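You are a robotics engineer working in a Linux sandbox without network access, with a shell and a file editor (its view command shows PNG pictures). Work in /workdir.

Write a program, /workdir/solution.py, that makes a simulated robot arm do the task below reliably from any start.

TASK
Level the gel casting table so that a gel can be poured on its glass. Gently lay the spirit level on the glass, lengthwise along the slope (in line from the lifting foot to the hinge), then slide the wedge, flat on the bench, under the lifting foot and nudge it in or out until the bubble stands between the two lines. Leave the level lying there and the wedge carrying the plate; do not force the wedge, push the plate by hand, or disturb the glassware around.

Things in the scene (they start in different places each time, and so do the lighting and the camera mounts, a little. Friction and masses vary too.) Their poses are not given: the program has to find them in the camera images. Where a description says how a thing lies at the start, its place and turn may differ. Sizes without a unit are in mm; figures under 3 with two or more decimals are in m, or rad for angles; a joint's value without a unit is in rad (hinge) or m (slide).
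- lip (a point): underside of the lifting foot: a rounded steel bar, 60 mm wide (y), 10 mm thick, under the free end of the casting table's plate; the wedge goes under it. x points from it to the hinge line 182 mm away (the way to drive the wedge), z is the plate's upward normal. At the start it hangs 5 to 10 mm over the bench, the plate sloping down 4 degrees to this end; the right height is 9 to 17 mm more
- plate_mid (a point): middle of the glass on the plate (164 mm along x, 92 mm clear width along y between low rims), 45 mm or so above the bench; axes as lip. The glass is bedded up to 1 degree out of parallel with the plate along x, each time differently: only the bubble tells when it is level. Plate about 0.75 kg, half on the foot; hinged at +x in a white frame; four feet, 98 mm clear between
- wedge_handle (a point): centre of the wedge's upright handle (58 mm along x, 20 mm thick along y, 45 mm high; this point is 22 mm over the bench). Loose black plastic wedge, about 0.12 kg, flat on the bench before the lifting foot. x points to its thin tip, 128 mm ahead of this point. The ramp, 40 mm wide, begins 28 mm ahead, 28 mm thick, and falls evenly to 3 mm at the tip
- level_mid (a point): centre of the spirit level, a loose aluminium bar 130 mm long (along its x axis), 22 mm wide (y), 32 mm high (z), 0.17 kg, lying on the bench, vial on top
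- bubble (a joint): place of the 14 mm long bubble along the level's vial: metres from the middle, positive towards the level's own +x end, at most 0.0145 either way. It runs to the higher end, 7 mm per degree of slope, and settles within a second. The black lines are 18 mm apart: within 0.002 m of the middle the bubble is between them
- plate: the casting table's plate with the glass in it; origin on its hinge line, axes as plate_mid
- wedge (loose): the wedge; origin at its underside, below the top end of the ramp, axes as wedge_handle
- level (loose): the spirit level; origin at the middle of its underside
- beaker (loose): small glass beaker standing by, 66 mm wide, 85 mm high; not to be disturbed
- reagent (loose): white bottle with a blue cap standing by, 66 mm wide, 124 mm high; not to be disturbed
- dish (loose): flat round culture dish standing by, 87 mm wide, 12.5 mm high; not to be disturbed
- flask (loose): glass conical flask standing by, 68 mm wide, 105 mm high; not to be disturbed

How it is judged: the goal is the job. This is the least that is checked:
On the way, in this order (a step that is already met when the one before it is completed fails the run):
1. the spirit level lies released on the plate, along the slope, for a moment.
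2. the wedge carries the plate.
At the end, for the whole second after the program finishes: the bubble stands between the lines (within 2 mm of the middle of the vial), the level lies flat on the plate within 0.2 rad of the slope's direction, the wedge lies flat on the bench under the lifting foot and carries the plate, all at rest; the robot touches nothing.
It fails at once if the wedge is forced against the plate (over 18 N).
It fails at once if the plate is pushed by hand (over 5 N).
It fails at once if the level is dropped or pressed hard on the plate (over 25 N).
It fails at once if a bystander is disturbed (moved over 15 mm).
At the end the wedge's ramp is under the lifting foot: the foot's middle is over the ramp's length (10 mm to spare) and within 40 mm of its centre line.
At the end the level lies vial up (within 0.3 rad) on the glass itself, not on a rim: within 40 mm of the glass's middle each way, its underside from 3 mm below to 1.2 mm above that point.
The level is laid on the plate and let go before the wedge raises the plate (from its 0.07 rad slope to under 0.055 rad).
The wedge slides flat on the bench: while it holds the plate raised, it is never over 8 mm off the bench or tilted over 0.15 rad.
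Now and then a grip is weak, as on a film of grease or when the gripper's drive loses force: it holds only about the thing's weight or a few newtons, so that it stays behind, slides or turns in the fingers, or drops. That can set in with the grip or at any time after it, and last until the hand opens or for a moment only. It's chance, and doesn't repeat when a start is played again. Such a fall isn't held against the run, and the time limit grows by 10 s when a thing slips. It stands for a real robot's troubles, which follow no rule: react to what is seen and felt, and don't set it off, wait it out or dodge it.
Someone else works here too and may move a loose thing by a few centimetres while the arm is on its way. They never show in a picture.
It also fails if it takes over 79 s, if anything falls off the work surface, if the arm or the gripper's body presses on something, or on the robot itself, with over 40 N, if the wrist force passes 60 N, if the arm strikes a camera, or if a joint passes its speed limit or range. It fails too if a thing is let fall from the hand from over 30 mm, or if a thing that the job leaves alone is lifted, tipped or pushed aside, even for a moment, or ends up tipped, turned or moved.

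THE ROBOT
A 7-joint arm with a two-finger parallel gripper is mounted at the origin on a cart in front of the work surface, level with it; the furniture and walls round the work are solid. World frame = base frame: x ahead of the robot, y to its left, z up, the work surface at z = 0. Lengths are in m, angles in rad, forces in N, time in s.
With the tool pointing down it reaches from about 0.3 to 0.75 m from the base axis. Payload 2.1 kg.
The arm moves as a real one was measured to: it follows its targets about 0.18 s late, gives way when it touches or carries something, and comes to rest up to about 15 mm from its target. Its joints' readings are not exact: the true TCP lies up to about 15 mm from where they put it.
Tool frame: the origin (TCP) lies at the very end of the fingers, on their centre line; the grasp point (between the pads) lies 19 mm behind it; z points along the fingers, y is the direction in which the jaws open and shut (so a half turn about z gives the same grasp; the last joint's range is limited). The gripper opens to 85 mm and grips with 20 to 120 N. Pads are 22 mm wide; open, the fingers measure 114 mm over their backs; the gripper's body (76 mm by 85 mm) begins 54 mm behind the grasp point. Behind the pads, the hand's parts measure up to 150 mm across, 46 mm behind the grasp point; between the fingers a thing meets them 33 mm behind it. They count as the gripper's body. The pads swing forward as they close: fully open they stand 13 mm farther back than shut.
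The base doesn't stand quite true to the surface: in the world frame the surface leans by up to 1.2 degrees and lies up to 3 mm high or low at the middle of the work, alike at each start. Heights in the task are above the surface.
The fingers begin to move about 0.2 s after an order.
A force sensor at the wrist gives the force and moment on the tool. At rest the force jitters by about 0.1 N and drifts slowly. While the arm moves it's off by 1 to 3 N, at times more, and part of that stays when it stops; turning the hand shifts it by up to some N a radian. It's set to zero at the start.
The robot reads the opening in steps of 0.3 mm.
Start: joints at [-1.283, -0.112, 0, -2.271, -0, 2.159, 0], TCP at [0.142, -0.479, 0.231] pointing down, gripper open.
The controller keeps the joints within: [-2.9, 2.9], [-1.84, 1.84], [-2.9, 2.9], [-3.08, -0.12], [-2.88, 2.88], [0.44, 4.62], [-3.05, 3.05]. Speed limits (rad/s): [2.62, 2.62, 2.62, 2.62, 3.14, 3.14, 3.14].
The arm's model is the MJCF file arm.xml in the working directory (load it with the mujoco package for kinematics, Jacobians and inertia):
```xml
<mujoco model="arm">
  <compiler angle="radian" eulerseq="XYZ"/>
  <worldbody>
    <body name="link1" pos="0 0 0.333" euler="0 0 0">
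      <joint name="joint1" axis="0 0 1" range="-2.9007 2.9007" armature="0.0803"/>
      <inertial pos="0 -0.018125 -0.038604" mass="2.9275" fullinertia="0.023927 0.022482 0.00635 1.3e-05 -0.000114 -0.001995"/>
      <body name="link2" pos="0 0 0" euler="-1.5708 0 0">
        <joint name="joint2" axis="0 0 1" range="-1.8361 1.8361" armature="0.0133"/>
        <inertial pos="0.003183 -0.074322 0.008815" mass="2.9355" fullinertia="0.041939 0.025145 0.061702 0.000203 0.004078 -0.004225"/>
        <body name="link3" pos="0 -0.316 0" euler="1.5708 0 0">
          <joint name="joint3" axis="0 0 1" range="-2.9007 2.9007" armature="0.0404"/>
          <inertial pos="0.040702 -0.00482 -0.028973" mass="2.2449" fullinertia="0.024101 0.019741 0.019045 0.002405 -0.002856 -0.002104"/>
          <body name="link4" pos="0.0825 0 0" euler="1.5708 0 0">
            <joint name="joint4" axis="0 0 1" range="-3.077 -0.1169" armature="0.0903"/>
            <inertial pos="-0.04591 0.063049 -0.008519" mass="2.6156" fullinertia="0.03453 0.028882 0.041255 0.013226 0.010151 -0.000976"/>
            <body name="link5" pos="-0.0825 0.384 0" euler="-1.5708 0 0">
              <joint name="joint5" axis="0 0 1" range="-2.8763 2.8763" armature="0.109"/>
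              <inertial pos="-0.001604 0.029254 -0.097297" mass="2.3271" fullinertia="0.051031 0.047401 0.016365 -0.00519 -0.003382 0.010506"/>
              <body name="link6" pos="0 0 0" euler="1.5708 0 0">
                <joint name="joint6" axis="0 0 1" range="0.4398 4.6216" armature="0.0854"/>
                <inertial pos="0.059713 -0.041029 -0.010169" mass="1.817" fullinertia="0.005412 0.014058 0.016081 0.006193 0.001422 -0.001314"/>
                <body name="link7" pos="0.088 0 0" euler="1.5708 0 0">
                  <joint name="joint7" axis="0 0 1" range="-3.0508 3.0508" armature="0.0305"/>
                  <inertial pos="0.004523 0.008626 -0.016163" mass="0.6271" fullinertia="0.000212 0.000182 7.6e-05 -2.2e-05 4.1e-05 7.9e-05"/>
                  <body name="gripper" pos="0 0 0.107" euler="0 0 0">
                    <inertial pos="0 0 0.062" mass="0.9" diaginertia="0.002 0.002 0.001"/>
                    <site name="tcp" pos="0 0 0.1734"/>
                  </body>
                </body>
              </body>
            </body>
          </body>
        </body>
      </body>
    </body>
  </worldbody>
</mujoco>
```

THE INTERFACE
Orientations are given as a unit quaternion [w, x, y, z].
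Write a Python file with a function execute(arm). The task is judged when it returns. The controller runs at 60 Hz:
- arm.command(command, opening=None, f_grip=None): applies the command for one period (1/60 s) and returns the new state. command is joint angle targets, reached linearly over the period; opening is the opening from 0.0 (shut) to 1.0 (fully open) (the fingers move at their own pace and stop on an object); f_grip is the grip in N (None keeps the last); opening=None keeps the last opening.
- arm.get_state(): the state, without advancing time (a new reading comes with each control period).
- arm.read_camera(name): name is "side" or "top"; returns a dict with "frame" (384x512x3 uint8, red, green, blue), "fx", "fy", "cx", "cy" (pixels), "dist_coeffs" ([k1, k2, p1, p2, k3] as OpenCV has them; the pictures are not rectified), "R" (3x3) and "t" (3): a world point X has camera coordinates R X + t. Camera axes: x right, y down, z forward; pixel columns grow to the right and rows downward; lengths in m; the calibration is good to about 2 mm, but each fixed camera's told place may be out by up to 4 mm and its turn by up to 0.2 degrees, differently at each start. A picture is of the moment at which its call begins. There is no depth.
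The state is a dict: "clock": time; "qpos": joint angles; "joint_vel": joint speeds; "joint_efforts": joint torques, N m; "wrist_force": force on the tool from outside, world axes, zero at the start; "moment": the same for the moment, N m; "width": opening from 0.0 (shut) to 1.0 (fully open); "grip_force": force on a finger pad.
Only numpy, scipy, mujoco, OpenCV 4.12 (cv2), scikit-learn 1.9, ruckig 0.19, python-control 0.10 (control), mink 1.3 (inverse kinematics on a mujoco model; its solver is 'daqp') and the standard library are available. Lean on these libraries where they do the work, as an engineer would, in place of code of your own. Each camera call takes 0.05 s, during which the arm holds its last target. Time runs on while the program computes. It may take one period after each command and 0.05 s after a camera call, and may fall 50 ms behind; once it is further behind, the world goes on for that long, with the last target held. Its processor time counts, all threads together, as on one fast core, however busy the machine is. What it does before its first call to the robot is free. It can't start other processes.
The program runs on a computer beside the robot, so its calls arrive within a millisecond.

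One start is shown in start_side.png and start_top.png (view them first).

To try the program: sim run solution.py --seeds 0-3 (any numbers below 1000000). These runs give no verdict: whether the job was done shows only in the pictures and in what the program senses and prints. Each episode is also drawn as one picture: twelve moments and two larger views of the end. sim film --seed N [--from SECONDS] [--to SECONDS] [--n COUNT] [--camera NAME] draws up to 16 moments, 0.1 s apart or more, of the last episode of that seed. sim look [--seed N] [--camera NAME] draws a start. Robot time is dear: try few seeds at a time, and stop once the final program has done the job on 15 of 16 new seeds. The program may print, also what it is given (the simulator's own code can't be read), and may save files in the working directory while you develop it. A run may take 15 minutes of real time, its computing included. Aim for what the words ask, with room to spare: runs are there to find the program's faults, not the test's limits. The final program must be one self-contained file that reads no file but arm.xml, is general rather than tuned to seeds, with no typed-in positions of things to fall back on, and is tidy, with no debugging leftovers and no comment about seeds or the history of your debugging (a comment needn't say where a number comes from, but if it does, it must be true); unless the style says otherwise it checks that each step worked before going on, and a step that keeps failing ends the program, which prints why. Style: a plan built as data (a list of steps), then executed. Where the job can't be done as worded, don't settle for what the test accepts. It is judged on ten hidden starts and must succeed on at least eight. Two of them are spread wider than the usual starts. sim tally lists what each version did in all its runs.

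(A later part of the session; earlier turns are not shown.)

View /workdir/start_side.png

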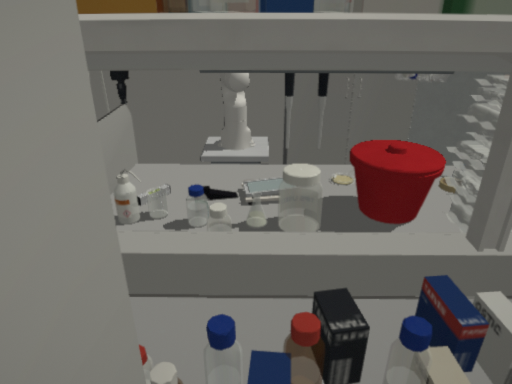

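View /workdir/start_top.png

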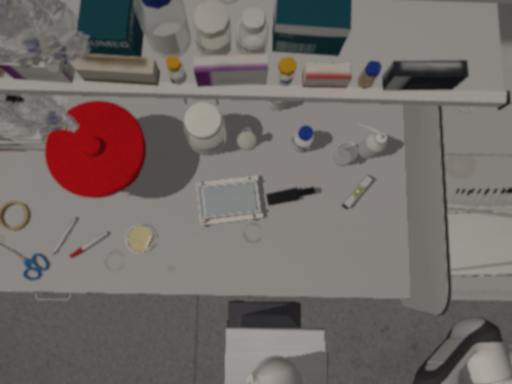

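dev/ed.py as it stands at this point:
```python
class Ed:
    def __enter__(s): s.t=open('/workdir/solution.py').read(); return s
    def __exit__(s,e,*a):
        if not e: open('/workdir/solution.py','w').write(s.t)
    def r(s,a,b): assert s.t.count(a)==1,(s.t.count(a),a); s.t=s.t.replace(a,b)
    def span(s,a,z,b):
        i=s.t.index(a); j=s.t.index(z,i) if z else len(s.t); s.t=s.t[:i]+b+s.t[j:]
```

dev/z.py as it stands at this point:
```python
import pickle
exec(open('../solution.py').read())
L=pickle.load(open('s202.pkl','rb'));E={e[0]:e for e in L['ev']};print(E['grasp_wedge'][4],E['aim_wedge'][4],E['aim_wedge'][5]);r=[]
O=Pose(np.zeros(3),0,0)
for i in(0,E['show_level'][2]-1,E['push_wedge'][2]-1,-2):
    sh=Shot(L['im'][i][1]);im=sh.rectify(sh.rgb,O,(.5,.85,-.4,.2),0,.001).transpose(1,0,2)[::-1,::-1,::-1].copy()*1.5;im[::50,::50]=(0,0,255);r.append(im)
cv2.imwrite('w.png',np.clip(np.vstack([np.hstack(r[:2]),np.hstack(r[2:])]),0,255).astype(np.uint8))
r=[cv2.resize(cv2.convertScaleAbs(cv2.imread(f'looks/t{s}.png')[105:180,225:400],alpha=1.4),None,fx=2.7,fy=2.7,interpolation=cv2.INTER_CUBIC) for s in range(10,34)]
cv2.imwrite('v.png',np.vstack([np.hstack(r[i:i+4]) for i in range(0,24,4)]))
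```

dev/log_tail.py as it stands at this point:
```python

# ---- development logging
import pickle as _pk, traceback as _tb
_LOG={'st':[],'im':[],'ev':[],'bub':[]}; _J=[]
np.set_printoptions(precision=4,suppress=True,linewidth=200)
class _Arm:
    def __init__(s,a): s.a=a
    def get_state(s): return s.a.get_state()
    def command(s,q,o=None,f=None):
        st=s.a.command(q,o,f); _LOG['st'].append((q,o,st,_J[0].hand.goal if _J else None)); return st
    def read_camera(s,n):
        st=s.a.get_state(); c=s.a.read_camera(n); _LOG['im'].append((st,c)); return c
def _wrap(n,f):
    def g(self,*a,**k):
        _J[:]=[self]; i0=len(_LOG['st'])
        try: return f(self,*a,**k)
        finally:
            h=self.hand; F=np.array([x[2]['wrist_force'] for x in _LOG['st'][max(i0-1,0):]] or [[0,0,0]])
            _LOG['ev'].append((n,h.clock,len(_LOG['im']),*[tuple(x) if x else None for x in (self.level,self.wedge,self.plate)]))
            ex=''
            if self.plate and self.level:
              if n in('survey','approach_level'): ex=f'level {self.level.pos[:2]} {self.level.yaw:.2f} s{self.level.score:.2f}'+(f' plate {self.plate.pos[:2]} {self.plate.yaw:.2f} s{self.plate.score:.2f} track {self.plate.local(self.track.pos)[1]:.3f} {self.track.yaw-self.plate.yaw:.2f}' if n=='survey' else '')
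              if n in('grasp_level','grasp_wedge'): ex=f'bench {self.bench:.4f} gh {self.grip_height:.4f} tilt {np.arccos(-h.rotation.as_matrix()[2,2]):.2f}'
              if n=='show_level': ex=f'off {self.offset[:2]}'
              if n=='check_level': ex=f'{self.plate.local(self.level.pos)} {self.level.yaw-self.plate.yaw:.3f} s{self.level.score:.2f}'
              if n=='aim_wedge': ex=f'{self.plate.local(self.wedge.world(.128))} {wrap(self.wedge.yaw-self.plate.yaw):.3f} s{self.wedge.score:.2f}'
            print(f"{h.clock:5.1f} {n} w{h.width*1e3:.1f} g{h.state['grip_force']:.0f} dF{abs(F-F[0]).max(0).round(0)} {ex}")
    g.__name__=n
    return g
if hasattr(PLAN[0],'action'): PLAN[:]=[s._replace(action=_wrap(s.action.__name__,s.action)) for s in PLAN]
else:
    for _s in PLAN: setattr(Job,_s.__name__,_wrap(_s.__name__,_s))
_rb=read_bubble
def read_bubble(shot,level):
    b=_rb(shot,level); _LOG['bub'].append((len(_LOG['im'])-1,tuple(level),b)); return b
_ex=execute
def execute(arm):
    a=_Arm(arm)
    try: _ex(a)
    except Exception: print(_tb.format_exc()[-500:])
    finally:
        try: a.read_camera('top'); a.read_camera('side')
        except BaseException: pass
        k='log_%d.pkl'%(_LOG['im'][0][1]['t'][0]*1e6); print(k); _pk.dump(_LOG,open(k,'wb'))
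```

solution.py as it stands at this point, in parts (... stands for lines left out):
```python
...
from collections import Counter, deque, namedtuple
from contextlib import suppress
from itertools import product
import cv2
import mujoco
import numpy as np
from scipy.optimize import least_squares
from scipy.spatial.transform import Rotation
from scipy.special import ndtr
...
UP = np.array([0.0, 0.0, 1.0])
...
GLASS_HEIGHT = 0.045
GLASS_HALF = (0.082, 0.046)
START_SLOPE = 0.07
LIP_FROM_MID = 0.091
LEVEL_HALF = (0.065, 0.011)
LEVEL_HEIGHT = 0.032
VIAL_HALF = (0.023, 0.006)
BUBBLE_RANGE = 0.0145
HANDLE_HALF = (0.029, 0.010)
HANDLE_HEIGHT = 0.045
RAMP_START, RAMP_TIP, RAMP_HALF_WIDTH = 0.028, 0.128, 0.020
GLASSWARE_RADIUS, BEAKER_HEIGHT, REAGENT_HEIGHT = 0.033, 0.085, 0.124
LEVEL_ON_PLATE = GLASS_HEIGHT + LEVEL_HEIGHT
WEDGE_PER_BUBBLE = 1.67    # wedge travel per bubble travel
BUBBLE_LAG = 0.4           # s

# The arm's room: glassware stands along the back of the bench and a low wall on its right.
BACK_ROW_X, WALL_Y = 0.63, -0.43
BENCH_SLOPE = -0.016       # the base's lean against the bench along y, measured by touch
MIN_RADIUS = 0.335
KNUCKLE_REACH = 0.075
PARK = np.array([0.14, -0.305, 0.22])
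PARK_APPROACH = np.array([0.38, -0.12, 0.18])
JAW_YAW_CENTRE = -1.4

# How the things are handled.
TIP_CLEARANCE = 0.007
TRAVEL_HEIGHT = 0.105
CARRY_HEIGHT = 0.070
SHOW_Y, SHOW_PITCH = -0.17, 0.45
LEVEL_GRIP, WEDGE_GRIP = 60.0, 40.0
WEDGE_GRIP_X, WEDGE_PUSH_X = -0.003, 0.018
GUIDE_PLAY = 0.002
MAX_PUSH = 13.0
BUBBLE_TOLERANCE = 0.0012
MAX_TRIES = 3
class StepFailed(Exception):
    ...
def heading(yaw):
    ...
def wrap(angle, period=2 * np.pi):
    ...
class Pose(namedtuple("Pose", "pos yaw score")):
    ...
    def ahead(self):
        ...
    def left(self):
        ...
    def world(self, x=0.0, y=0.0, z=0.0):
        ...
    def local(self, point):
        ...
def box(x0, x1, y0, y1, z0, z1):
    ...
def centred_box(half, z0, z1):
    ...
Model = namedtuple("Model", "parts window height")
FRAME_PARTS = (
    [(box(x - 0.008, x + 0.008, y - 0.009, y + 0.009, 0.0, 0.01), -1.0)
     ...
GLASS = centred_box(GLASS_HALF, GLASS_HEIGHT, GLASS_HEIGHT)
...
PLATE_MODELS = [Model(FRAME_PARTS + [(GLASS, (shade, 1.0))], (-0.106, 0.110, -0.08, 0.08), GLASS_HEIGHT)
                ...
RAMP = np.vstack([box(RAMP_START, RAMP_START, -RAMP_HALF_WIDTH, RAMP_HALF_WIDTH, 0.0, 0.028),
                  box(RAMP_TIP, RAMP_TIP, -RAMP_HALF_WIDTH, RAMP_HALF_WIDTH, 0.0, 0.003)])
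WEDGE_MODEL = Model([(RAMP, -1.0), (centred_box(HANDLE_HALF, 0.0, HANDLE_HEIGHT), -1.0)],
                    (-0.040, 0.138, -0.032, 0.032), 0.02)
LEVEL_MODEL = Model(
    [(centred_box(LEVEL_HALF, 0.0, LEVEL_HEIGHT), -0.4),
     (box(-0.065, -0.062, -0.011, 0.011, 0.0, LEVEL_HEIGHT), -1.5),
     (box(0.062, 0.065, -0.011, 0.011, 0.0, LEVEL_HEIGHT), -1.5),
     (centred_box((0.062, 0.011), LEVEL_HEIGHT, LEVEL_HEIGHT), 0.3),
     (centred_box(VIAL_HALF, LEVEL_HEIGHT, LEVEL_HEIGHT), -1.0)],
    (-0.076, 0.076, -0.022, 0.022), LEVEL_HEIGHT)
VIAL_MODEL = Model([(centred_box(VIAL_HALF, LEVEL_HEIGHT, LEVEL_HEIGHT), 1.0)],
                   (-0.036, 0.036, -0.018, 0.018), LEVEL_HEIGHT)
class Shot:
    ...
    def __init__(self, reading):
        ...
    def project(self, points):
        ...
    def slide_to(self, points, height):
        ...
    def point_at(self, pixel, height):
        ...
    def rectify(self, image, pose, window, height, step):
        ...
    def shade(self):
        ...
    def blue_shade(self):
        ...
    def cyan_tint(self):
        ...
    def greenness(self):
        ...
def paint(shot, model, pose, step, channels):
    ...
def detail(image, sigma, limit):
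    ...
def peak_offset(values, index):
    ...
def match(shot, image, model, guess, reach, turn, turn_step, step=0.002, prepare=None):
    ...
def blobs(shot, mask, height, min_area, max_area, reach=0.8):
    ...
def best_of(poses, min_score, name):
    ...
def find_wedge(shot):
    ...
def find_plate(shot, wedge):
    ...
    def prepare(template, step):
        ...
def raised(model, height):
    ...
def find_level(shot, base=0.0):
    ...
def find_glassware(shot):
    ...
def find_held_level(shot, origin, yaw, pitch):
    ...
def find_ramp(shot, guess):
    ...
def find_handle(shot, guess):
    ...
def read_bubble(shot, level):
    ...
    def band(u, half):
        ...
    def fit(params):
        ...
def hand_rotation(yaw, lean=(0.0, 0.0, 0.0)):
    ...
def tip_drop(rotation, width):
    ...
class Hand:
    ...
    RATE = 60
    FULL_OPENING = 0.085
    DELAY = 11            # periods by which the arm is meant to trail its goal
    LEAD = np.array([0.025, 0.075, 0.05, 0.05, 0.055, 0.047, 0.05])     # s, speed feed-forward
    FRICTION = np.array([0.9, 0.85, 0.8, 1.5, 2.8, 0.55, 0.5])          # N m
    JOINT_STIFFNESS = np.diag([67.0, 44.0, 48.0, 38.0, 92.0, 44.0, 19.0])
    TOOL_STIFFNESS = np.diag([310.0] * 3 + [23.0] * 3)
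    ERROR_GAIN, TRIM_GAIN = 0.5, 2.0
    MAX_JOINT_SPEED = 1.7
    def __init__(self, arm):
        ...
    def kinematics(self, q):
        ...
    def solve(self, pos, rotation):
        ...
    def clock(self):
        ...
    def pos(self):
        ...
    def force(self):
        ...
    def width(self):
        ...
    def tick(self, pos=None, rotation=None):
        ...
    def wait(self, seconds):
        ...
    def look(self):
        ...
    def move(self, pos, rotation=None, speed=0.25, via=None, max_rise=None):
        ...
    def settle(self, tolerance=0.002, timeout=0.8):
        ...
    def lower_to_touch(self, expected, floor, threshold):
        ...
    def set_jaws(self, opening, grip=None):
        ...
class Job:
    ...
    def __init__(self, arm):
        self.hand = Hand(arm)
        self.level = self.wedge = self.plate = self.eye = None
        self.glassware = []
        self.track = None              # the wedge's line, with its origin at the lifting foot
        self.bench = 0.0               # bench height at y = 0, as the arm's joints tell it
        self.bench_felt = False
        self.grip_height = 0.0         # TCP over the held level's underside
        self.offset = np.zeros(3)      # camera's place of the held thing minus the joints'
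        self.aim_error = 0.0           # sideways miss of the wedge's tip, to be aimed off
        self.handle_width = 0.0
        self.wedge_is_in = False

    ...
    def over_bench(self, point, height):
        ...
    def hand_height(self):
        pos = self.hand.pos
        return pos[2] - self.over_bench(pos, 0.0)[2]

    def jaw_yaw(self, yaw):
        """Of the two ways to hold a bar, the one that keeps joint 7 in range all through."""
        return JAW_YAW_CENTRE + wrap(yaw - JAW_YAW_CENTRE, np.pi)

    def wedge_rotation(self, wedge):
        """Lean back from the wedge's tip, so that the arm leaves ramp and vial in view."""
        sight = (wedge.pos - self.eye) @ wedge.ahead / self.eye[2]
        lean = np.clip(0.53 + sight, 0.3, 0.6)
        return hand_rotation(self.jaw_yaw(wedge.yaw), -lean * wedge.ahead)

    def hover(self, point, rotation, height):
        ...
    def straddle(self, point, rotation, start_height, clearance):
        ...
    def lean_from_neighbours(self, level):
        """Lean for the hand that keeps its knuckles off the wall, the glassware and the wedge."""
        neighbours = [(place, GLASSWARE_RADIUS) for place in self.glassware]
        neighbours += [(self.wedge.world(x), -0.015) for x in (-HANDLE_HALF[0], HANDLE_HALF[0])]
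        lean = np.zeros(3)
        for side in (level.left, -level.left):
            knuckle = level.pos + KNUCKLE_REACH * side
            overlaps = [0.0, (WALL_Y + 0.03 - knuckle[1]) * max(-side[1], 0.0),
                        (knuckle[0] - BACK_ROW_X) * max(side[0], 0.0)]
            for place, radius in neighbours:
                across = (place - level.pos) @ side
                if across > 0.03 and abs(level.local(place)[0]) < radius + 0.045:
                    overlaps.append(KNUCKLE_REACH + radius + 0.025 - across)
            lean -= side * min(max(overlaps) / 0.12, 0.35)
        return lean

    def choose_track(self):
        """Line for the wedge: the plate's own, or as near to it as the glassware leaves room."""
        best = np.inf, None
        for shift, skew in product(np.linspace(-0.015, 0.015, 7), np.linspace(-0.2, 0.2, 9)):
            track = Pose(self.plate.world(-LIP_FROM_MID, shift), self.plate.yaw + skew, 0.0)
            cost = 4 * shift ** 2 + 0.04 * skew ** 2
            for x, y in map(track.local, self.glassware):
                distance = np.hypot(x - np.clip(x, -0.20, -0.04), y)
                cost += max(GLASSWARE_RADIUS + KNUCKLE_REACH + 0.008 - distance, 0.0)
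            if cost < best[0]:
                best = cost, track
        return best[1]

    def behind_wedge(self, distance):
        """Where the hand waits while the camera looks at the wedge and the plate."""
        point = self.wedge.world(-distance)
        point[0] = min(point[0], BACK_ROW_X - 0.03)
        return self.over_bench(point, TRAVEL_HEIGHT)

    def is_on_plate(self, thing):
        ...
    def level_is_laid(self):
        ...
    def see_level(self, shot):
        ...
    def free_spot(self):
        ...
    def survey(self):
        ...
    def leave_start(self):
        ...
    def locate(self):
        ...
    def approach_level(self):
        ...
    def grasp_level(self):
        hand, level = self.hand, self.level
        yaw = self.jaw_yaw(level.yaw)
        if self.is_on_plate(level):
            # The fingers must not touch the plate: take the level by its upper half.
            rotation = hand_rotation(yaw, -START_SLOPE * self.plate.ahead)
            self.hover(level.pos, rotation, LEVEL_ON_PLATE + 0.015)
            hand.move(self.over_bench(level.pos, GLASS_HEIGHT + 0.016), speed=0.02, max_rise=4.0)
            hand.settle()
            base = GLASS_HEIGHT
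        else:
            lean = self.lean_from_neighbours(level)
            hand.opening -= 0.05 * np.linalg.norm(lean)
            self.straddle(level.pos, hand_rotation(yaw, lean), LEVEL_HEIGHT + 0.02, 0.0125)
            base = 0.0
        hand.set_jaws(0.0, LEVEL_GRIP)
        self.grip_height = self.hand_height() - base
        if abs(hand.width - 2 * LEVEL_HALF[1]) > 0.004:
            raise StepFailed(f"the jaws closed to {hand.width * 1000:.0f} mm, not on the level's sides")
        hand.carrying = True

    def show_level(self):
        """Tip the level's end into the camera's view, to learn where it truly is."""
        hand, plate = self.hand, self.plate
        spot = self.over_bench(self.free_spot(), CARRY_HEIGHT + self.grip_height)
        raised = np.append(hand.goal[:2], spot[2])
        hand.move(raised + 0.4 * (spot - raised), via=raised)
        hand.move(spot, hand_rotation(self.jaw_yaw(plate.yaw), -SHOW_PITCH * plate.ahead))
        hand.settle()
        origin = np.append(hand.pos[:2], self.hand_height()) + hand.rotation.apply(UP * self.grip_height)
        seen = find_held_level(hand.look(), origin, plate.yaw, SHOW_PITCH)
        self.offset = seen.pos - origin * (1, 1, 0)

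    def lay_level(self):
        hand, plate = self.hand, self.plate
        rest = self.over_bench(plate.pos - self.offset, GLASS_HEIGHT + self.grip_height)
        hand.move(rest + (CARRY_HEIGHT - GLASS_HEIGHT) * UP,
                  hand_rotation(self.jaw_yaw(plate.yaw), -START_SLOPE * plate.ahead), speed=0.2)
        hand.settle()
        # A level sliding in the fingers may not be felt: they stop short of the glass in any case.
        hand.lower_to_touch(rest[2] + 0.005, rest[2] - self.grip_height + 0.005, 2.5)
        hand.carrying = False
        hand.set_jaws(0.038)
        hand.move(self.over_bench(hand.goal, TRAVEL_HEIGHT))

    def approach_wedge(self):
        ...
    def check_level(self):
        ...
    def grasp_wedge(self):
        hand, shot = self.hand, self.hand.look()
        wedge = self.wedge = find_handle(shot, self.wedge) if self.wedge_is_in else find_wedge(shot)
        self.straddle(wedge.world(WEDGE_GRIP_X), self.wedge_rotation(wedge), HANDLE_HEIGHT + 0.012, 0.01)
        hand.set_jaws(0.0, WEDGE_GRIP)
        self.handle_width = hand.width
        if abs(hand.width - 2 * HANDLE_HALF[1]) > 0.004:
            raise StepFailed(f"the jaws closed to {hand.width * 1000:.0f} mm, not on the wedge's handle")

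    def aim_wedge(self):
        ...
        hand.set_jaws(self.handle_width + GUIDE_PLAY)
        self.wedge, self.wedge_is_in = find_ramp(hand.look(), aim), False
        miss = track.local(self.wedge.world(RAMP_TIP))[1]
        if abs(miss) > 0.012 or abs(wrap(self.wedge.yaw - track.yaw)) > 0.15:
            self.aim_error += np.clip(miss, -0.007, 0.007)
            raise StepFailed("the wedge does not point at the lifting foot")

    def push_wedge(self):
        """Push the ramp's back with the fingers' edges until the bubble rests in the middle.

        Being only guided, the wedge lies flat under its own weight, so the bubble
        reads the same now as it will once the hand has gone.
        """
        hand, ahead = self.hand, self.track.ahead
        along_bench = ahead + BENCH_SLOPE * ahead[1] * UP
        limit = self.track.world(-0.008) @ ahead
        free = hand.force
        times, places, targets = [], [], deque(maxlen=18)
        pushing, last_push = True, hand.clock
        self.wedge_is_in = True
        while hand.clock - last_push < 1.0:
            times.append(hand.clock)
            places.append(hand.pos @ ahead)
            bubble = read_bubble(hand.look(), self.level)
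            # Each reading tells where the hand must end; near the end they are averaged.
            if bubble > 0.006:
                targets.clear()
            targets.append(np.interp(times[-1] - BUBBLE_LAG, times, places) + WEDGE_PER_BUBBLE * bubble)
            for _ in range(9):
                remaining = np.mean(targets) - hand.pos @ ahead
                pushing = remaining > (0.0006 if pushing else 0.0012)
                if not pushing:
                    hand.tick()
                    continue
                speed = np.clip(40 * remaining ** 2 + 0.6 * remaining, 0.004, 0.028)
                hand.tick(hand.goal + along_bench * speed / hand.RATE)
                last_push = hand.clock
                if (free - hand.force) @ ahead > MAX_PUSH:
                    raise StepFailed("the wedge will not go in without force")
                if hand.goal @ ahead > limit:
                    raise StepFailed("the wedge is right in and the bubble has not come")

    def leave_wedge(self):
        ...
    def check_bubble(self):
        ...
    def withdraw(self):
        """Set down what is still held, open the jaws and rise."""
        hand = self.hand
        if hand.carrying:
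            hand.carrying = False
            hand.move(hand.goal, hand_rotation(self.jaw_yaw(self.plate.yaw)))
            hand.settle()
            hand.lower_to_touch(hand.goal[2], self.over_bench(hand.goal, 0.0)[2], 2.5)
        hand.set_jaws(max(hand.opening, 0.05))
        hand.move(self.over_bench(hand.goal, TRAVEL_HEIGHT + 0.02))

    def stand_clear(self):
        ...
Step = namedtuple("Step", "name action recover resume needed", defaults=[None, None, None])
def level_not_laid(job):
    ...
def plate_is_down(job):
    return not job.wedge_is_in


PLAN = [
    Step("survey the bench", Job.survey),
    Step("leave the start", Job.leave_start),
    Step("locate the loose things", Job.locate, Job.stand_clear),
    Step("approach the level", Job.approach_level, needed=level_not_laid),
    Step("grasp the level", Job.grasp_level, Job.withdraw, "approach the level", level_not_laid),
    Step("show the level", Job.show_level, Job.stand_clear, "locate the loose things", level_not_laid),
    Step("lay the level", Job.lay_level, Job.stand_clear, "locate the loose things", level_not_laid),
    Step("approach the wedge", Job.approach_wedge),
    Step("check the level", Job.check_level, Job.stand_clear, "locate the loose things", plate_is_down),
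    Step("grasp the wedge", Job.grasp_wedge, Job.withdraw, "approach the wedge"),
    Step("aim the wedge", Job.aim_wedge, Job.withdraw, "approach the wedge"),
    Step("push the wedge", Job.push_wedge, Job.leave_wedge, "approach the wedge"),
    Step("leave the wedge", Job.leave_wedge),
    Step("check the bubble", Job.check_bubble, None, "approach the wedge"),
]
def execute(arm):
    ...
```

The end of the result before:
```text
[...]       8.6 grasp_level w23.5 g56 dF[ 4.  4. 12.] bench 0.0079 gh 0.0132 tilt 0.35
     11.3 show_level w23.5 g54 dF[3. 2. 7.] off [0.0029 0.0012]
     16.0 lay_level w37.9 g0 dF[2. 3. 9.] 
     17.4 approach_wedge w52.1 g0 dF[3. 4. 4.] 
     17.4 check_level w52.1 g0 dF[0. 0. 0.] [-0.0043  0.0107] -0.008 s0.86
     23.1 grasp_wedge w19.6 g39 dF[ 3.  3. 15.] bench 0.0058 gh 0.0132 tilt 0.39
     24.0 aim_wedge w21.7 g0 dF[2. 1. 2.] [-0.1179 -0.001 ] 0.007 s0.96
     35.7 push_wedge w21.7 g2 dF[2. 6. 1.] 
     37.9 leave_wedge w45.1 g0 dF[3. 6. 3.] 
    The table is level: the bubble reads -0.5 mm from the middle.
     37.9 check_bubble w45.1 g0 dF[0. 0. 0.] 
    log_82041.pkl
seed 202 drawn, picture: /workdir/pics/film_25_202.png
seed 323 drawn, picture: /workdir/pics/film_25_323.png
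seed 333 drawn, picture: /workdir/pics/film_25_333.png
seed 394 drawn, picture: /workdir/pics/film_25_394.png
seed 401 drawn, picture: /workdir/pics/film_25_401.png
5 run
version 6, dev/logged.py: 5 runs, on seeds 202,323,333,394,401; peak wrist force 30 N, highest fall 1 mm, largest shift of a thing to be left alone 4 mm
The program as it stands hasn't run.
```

```bash
cd /workdir/dev; sed -i 's/np.arccos(-h/np.arccos(-.999999*h/' log_tail.py; cat > z.py <<'E'
import pickle
exec(open('../solution.py').read())
np.set_printoptions(precision=3,suppress=True,linewidth=200)
class A:
    def get_state(s): return dict(qpos=np.zeros(7),wrist_force=np.zeros(3),clock=0)
H=Hand(A());O=Pose(np.zeros(3),0,0);R=[]
for s in(202,394,401,333,323):
  L=pickle.load(open(f's{s}.pkl','rb'));E={e[0]:e for e in L['ev']};r=[]
  G=find_glassware(Shot(L['im'][0][1]));K=[H.kinematics(x[2]['qpos'])[:2] for x in L['st']]
  for g in G:
    d=[min((np.linalg.norm((q-g)[:2]) if q[2]<.1 else 1) for q in p+Ro.apply([(0,a*.066,z) for a in(-1,1) for z in(-.06,-.08)]))-.033 for p,Ro in K]
    if min(d)<.03:print(s,g,round(min(d),4),L['st'][np.argmin(d)][2]['clock'])
  for i in(0,E['push_wedge'][2]-1,-2):
    sh=Shot(L['im'][i][1]);im=sh.rectify(sh.rgb,O,(.55,.85,-.4,.2),0,.001).transpose(1,0,2)[::-1,::-1,::-1].copy()*1.5;im[::50,::50]=(0,0,255);r.append(im)
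  for g in G:cv2.circle(r[0],(int(200-g[1]*1e3),int(850-g[0]*1e3)),33,(0,0,255))
  r[1]=r[1]*.6+2*abs(r[1]-sh.rectify(Shot(L['im'][0][1]).rgb,O,(.55,.85,-.4,.2),0,.001).transpose(1,0,2)[::-1,::-1,::-1]*1.5)
  R.append(np.hstack(r))
  if s==394:
    for x,(p,Ro) in list(zip(L['st'],K))[::8]:
      if 16.3<x[2]['clock']<18.3:print(round(x[2]['clock'],2),p,Ro.apply([0,0,-1]),x[2]['wrist_force'],x[2]['moment'])
cv2.imwrite('w.png',np.clip(np.vstack(R),0,255).astype(np.uint8))
E
python3 z.py; cd ..; sim film --seed 394 --from 16 --to 19 --n 4 --camera side
```

View /workdir/dev/w.png

```text
202 [ 0.736 -0.192  0.   ] -0.0049 20.4583
394 [ 0.745 -0.309  0.   ] 0.0212 22.1
394 [ 0.727 -0.159  0.   ] 0.0167 37.05
16.37 [ 0.604 -0.19   0.112] [-0.    -0.213  0.977] [0.304 1.503 1.218] [-0.342 -0.032 -0.003]
16.5 [ 0.598 -0.245  0.112] [-0.007 -0.25   0.968] [-0.365  1.244  0.74 ] [-0.446 -0.01   0.007]
16.63 [ 0.594 -0.287  0.113] [-0.014 -0.277  0.961] [-0.117 -0.388  1.515] [-0.531  0.01   0.004]
16.77 [ 0.595 -0.294  0.114] [-0.012 -0.313  0.95 ] [-2.976 12.2   -0.35 ] [ 0.758  0.221 -0.559]
16.9 [ 0.598 -0.293  0.114] [-0.01  -0.318  0.948] [-2.593 16.721  2.186] [ 1.129  0.317 -0.788]
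17.03 [ 0.599 -0.293  0.114] [-0.007 -0.32   0.947] [-2.529 19.508  2.359] [ 1.369  0.308 -0.875]
17.17 [ 0.599 -0.293  0.114] [-0.007 -0.321  0.947] [-2.899 22.061  2.436] [ 1.634  0.35  -1.01 ]
17.3 [ 0.599 -0.293  0.114] [-0.006 -0.321  0.947] [-3.108 24.511  3.036] [ 1.858  0.4   -1.111]
17.43 [ 0.599 -0.293  0.114] [-0.006 -0.322  0.947] [-3.333 26.761  3.381] [ 2.083  0.428 -1.214]
17.57 [ 0.598 -0.293  0.115] [-0.006 -0.323  0.947] [-3.571 29.056  3.873] [ 2.294  0.486 -1.314]
17.8 [ 0.599 -0.293  0.115] [-0.007 -0.323  0.946] [-3.055 29.992  3.521] [ 2.384  0.434 -1.325]
17.93 [ 0.599 -0.293  0.114] [-0.008 -0.322  0.947] [-2.436 22.116  2.647] [ 1.684  0.305 -0.984]
18.07 [ 0.604 -0.294  0.112] [-0.018 -0.313  0.95 ] [0.202 4.125 1.982] [-0.103  0.114 -0.134]
18.2 [ 0.614 -0.29   0.103] [-0.026 -0.299  0.954] [-0.032 -1.553  1.53 ] [-0.52   0.075  0.03 ]
401 [ 0.726 -0.104  0.   ] 0.0045 36.2167
401 [ 0.757 -0.213  0.   ] 0.0115 22.5333
401 [ 0.727 -0.12   0.   ] 0.0061 36.2167
333 [ 0.736 -0.186  0.   ] 0.0152 22.9083
picture: /workdir/pics/part_2_394.png
```

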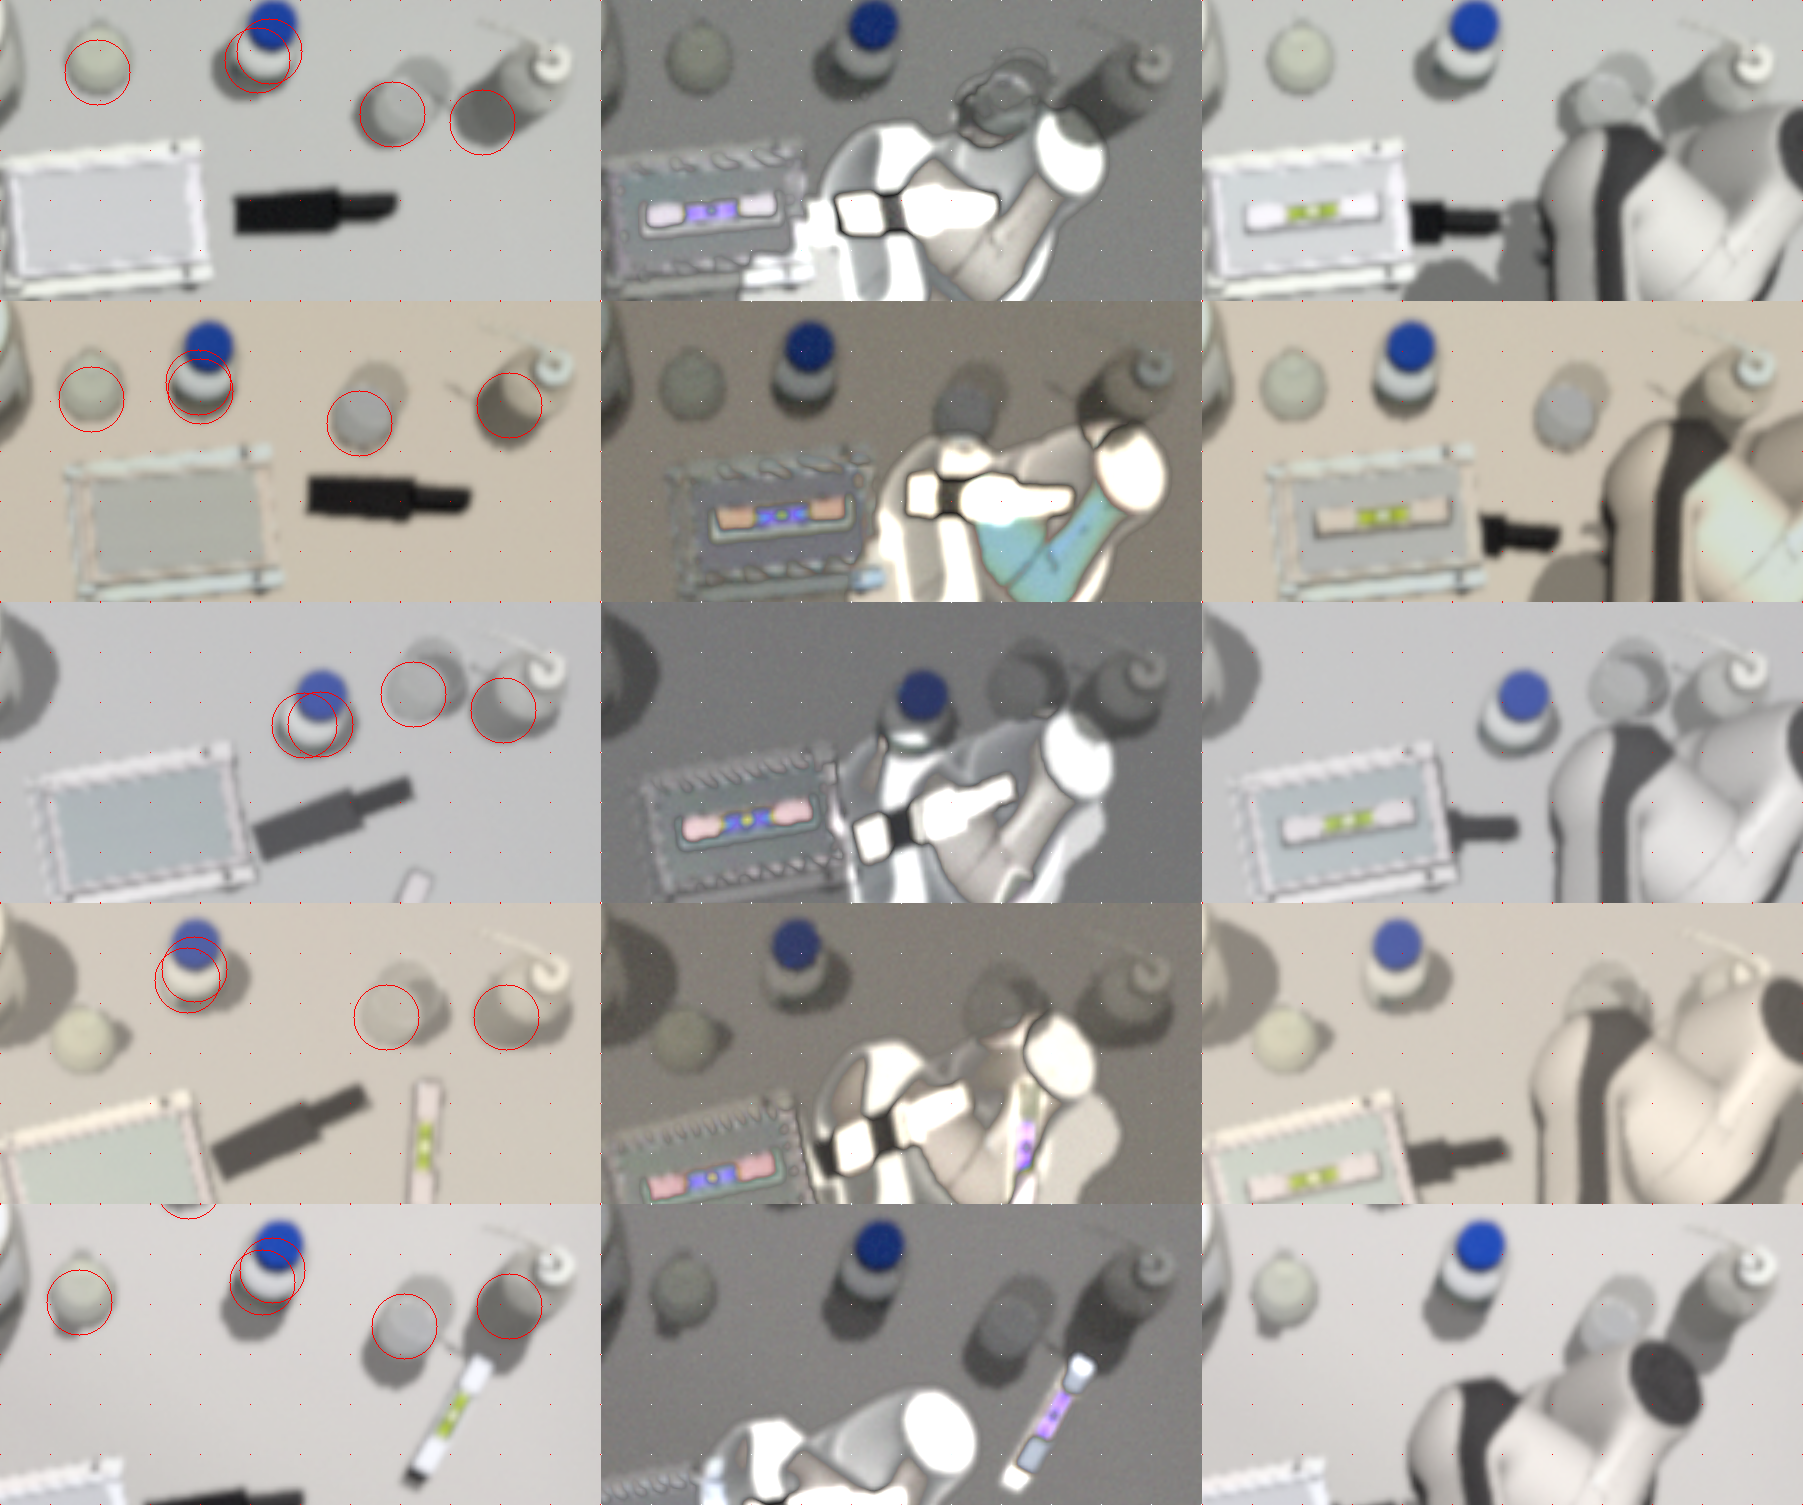

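```bash
cd /workdir/dev; python3 - <<'E'
from ed import Ed
with Ed() as e:
    e.r("KNUCKLE_REACH = 0.075\n","KNUCKLE_REACH = 0.075\nWRIST_LENGTH, WRIST_REACH = 0.19, 0.09     # the last link's bulge: how far up, how far out\nWRIST_MIN_Y = WALL_Y + WRIST_REACH + 0.015\n")
    e.r('''            lean -= side * min(max(overlaps) / 0.12, 0.35)
        return lean''','''            lean -= side * min(max(overlaps) / 0.12, 0.35)
        lean[1] = max(lean[1], min((WRIST_MIN_Y - level.pos[1]) / WRIST_LENGTH, 0.35))
        return lean''')
    e.r("that keeps its knuckles off the wall","that keeps it off the wall")
    e.r("            hand.opening -= 0.05 * np.linalg.norm(lean)\n","            hand.opening -= 0.05 * abs(lean @ level.left)\n")
    e.r("            base = 0.0\n","            base, self.grip_pitch = 0.0, -lean @ heading(yaw)\n")
    e.r("            base = GLASS_HEIGHT\n","            base, self.grip_pitch = GLASS_HEIGHT, 0.0\n")
    e.r("        self.offset = np.zeros(3) ","        self.grip_pitch = 0.0          # hand's lean along the held level, towards the hinge\n        self.offset = np.zeros(3) ")
    e.r('''        origin = np.append(hand.pos[:2], self.hand_height()) + hand.rotation.apply(UP * self.grip_height)
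        seen = find_held_level(hand.look(), origin, plate.yaw, SHOW_PITCH)''','''        pitch = SHOW_PITCH + self.grip_pitch
        origin = (np.append(hand.pos[:2], self.hand_height())
                  + self.grip_height * (np.sin(pitch) * plate.ahead - np.cos(pitch) * UP))
        seen = find_held_level(hand.look(), origin, plate.yaw, pitch)''')
    e.r('''        hand.move(rest + (CARRY_HEIGHT - GLASS_HEIGHT) * UP,
                  hand_rotation(self.jaw_yaw(plate.yaw), -START_SLOPE * plate.ahead), speed=0.2)''','''        hand.move(rest + (CARRY_HEIGHT - GLASS_HEIGHT) * UP, self.level_rotation(START_SLOPE), speed=0.2)''')
    e.r("        hand.lower_to_touch(rest[2] + 0.005, rest[2] - self.grip_height + 0.005, 2.5)","        floor = rest[2] - self.grip_height + tip_drop(hand.rotation, hand.width) + 0.005\n        hand.lower_to_touch(rest[2] + 0.005, floor, 2.5)")
    e.r("hand.move(hand.goal, hand_rotation(self.jaw_yaw(self.plate.yaw)))","hand.move(hand.goal, self.level_rotation(0.0))")
    e.r("    def wedge_rotation(",'''    def level_rotation(self, slope):
        """Hand's turn that holds the level along the plate, rising to the hinge by `slope`."""
        return hand_rotation(self.jaw_yaw(self.plate.yaw), (self.grip_pitch - slope) * self.plate.ahead)

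    def wedge_rotation(''')
    e.r("lean = np.clip(0.53 + sight, 0.3, 0.6)","lean = min(np.clip(0.53 + sight, 0.3, 0.6), (wedge.pos[1] - WRIST_MIN_Y) / WRIST_LENGTH)")
    e.r('''        point[0] = min(point[0], BACK_ROW_X - 0.03)
        return self.over_bench(point, TRAVEL_HEIGHT)''','''        # Where the wall leaves no room to stand back, rising clears the line of sight instead.
        lacking = max(WRIST_MIN_Y + 0.35 * WRIST_LENGTH - point[1], 0.0)
        return self.over_bench((min(point[0], BACK_ROW_X - 0.03), point[1] + lacking),
                               TRAVEL_HEIGHT + min(2.5 * lacking, 0.18))''')
    e.r('''        self.straddle(wedge.world(WEDGE_GRIP_X), self.wedge_rotation(wedge), HANDLE_HEIGHT + 0.012, 0.01)
''','''        # Beside glassware the jaws come down off centre, and draw the handle over as they close.
        shifts = [-np.sign(y) * np.clip(GLASSWARE_ROOM - abs(y), 0.0, 0.024)
                  for x, y in map(wedge.local, self.glassware) if abs(x + 0.025) < 0.06]
        shift = max(shifts, key=abs, default=0.0)
        hand.opening = max(hand.opening, 0.037 + 2 * abs(shift))
        self.straddle(wedge.world(WEDGE_GRIP_X, shift), self.wedge_rotation(wedge),
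                      HANDLE_HEIGHT + 0.012, 0.01)
''')
    e.r("GLASSWARE_RADIUS + KNUCKLE_REACH + 0.008 - distance","GLASSWARE_ROOM - distance")
    e.r("WRIST_LENGTH, WRIST_REACH =","GLASSWARE_ROOM = GLASSWARE_RADIUS + KNUCKLE_REACH + 0.008\nWRIST_LENGTH, WRIST_REACH =")
E
cat > z.py <<'E'
import pickle
exec(open('../solution.py').read())
for s,c in pickle.load(open('cams.pkl','rb')).items():
    sh=Shot(c);l=find_level(sh);w=find_wedge(sh)
    if l.pos[1]<-.345 or w.pos[1]<-.21 or np.linalg.norm(l.pos-w.pos)<.11 or np.linalg.norm(l.pos)<.43 or w.pos[0]<.405:print(s,l.pos[:2].round(3),round(l.yaw%np.pi,2),w.pos[:2].round(3))
E
python3 z.py
```

```text
18 [ 0.577 -0.273] 1.62 [ 0.399 -0.157]
23 [ 0.528 -0.379] 3.09 [0.498 0.025]
28 [ 0.572 -0.375] 2.94 [ 0.402 -0.11 ]
46 [ 0.499 -0.359] 2.92 [ 0.526 -0.063]
52 [ 0.547 -0.219] 2.92 [ 0.515 -0.114]
55 [ 0.545 -0.345] 0.71 [ 0.556 -0.077]
78 [ 0.588 -0.373] 0.37 [ 0.466 -0.032]
80 [ 0.439 -0.352] 2.99 [ 0.475 -0.067]
81 [ 0.469 -0.279] 0.94 [ 0.419 -0.23 ]
104 [ 0.432 -0.353] 2.15 [ 0.481 -0.106]
106 [ 0.509 -0.264] 1.01 [ 0.648 -0.222]
108 [ 0.433 -0.378] 0.33 [ 0.417 -0.051]
121 [ 0.45  -0.373] 0.15 [ 0.482 -0.096]
312 [ 0.606 -0.266] 2.19 [ 0.481 -0.241]
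315 [ 0.42  -0.183] 0.81 [ 0.619 -0.212]
328 [ 0.356 -0.237] 1.43 [ 0.631 -0.193]
330 [ 0.393 -0.351] 3.01 [ 0.498 -0.157]
333 [ 0.601 -0.215] 3.08 [ 0.64  -0.131]
348 [ 0.568 -0.345] 0.96 [ 0.503 -0.12 ]
359 [ 0.543 -0.25 ] 0.34 [ 0.504 -0.17 ]
362 [ 0.435 -0.391] 0.13 [ 0.585 -0.086]
363 [ 0.493 -0.37 ] 0.36 [ 0.624 -0.155]
386 [ 0.587 -0.377] 2.88 [ 0.47  -0.035]
394 [ 0.403 -0.291] 1.95 [ 0.643 -0.227]
400 [ 0.471 -0.361] 0.13 [ 0.569 -0.151]
408 [ 0.448 -0.225] 0.85 [ 0.392 -0.158]
419 [ 0.404 -0.355] 0.71 [ 0.518 -0.039]
```

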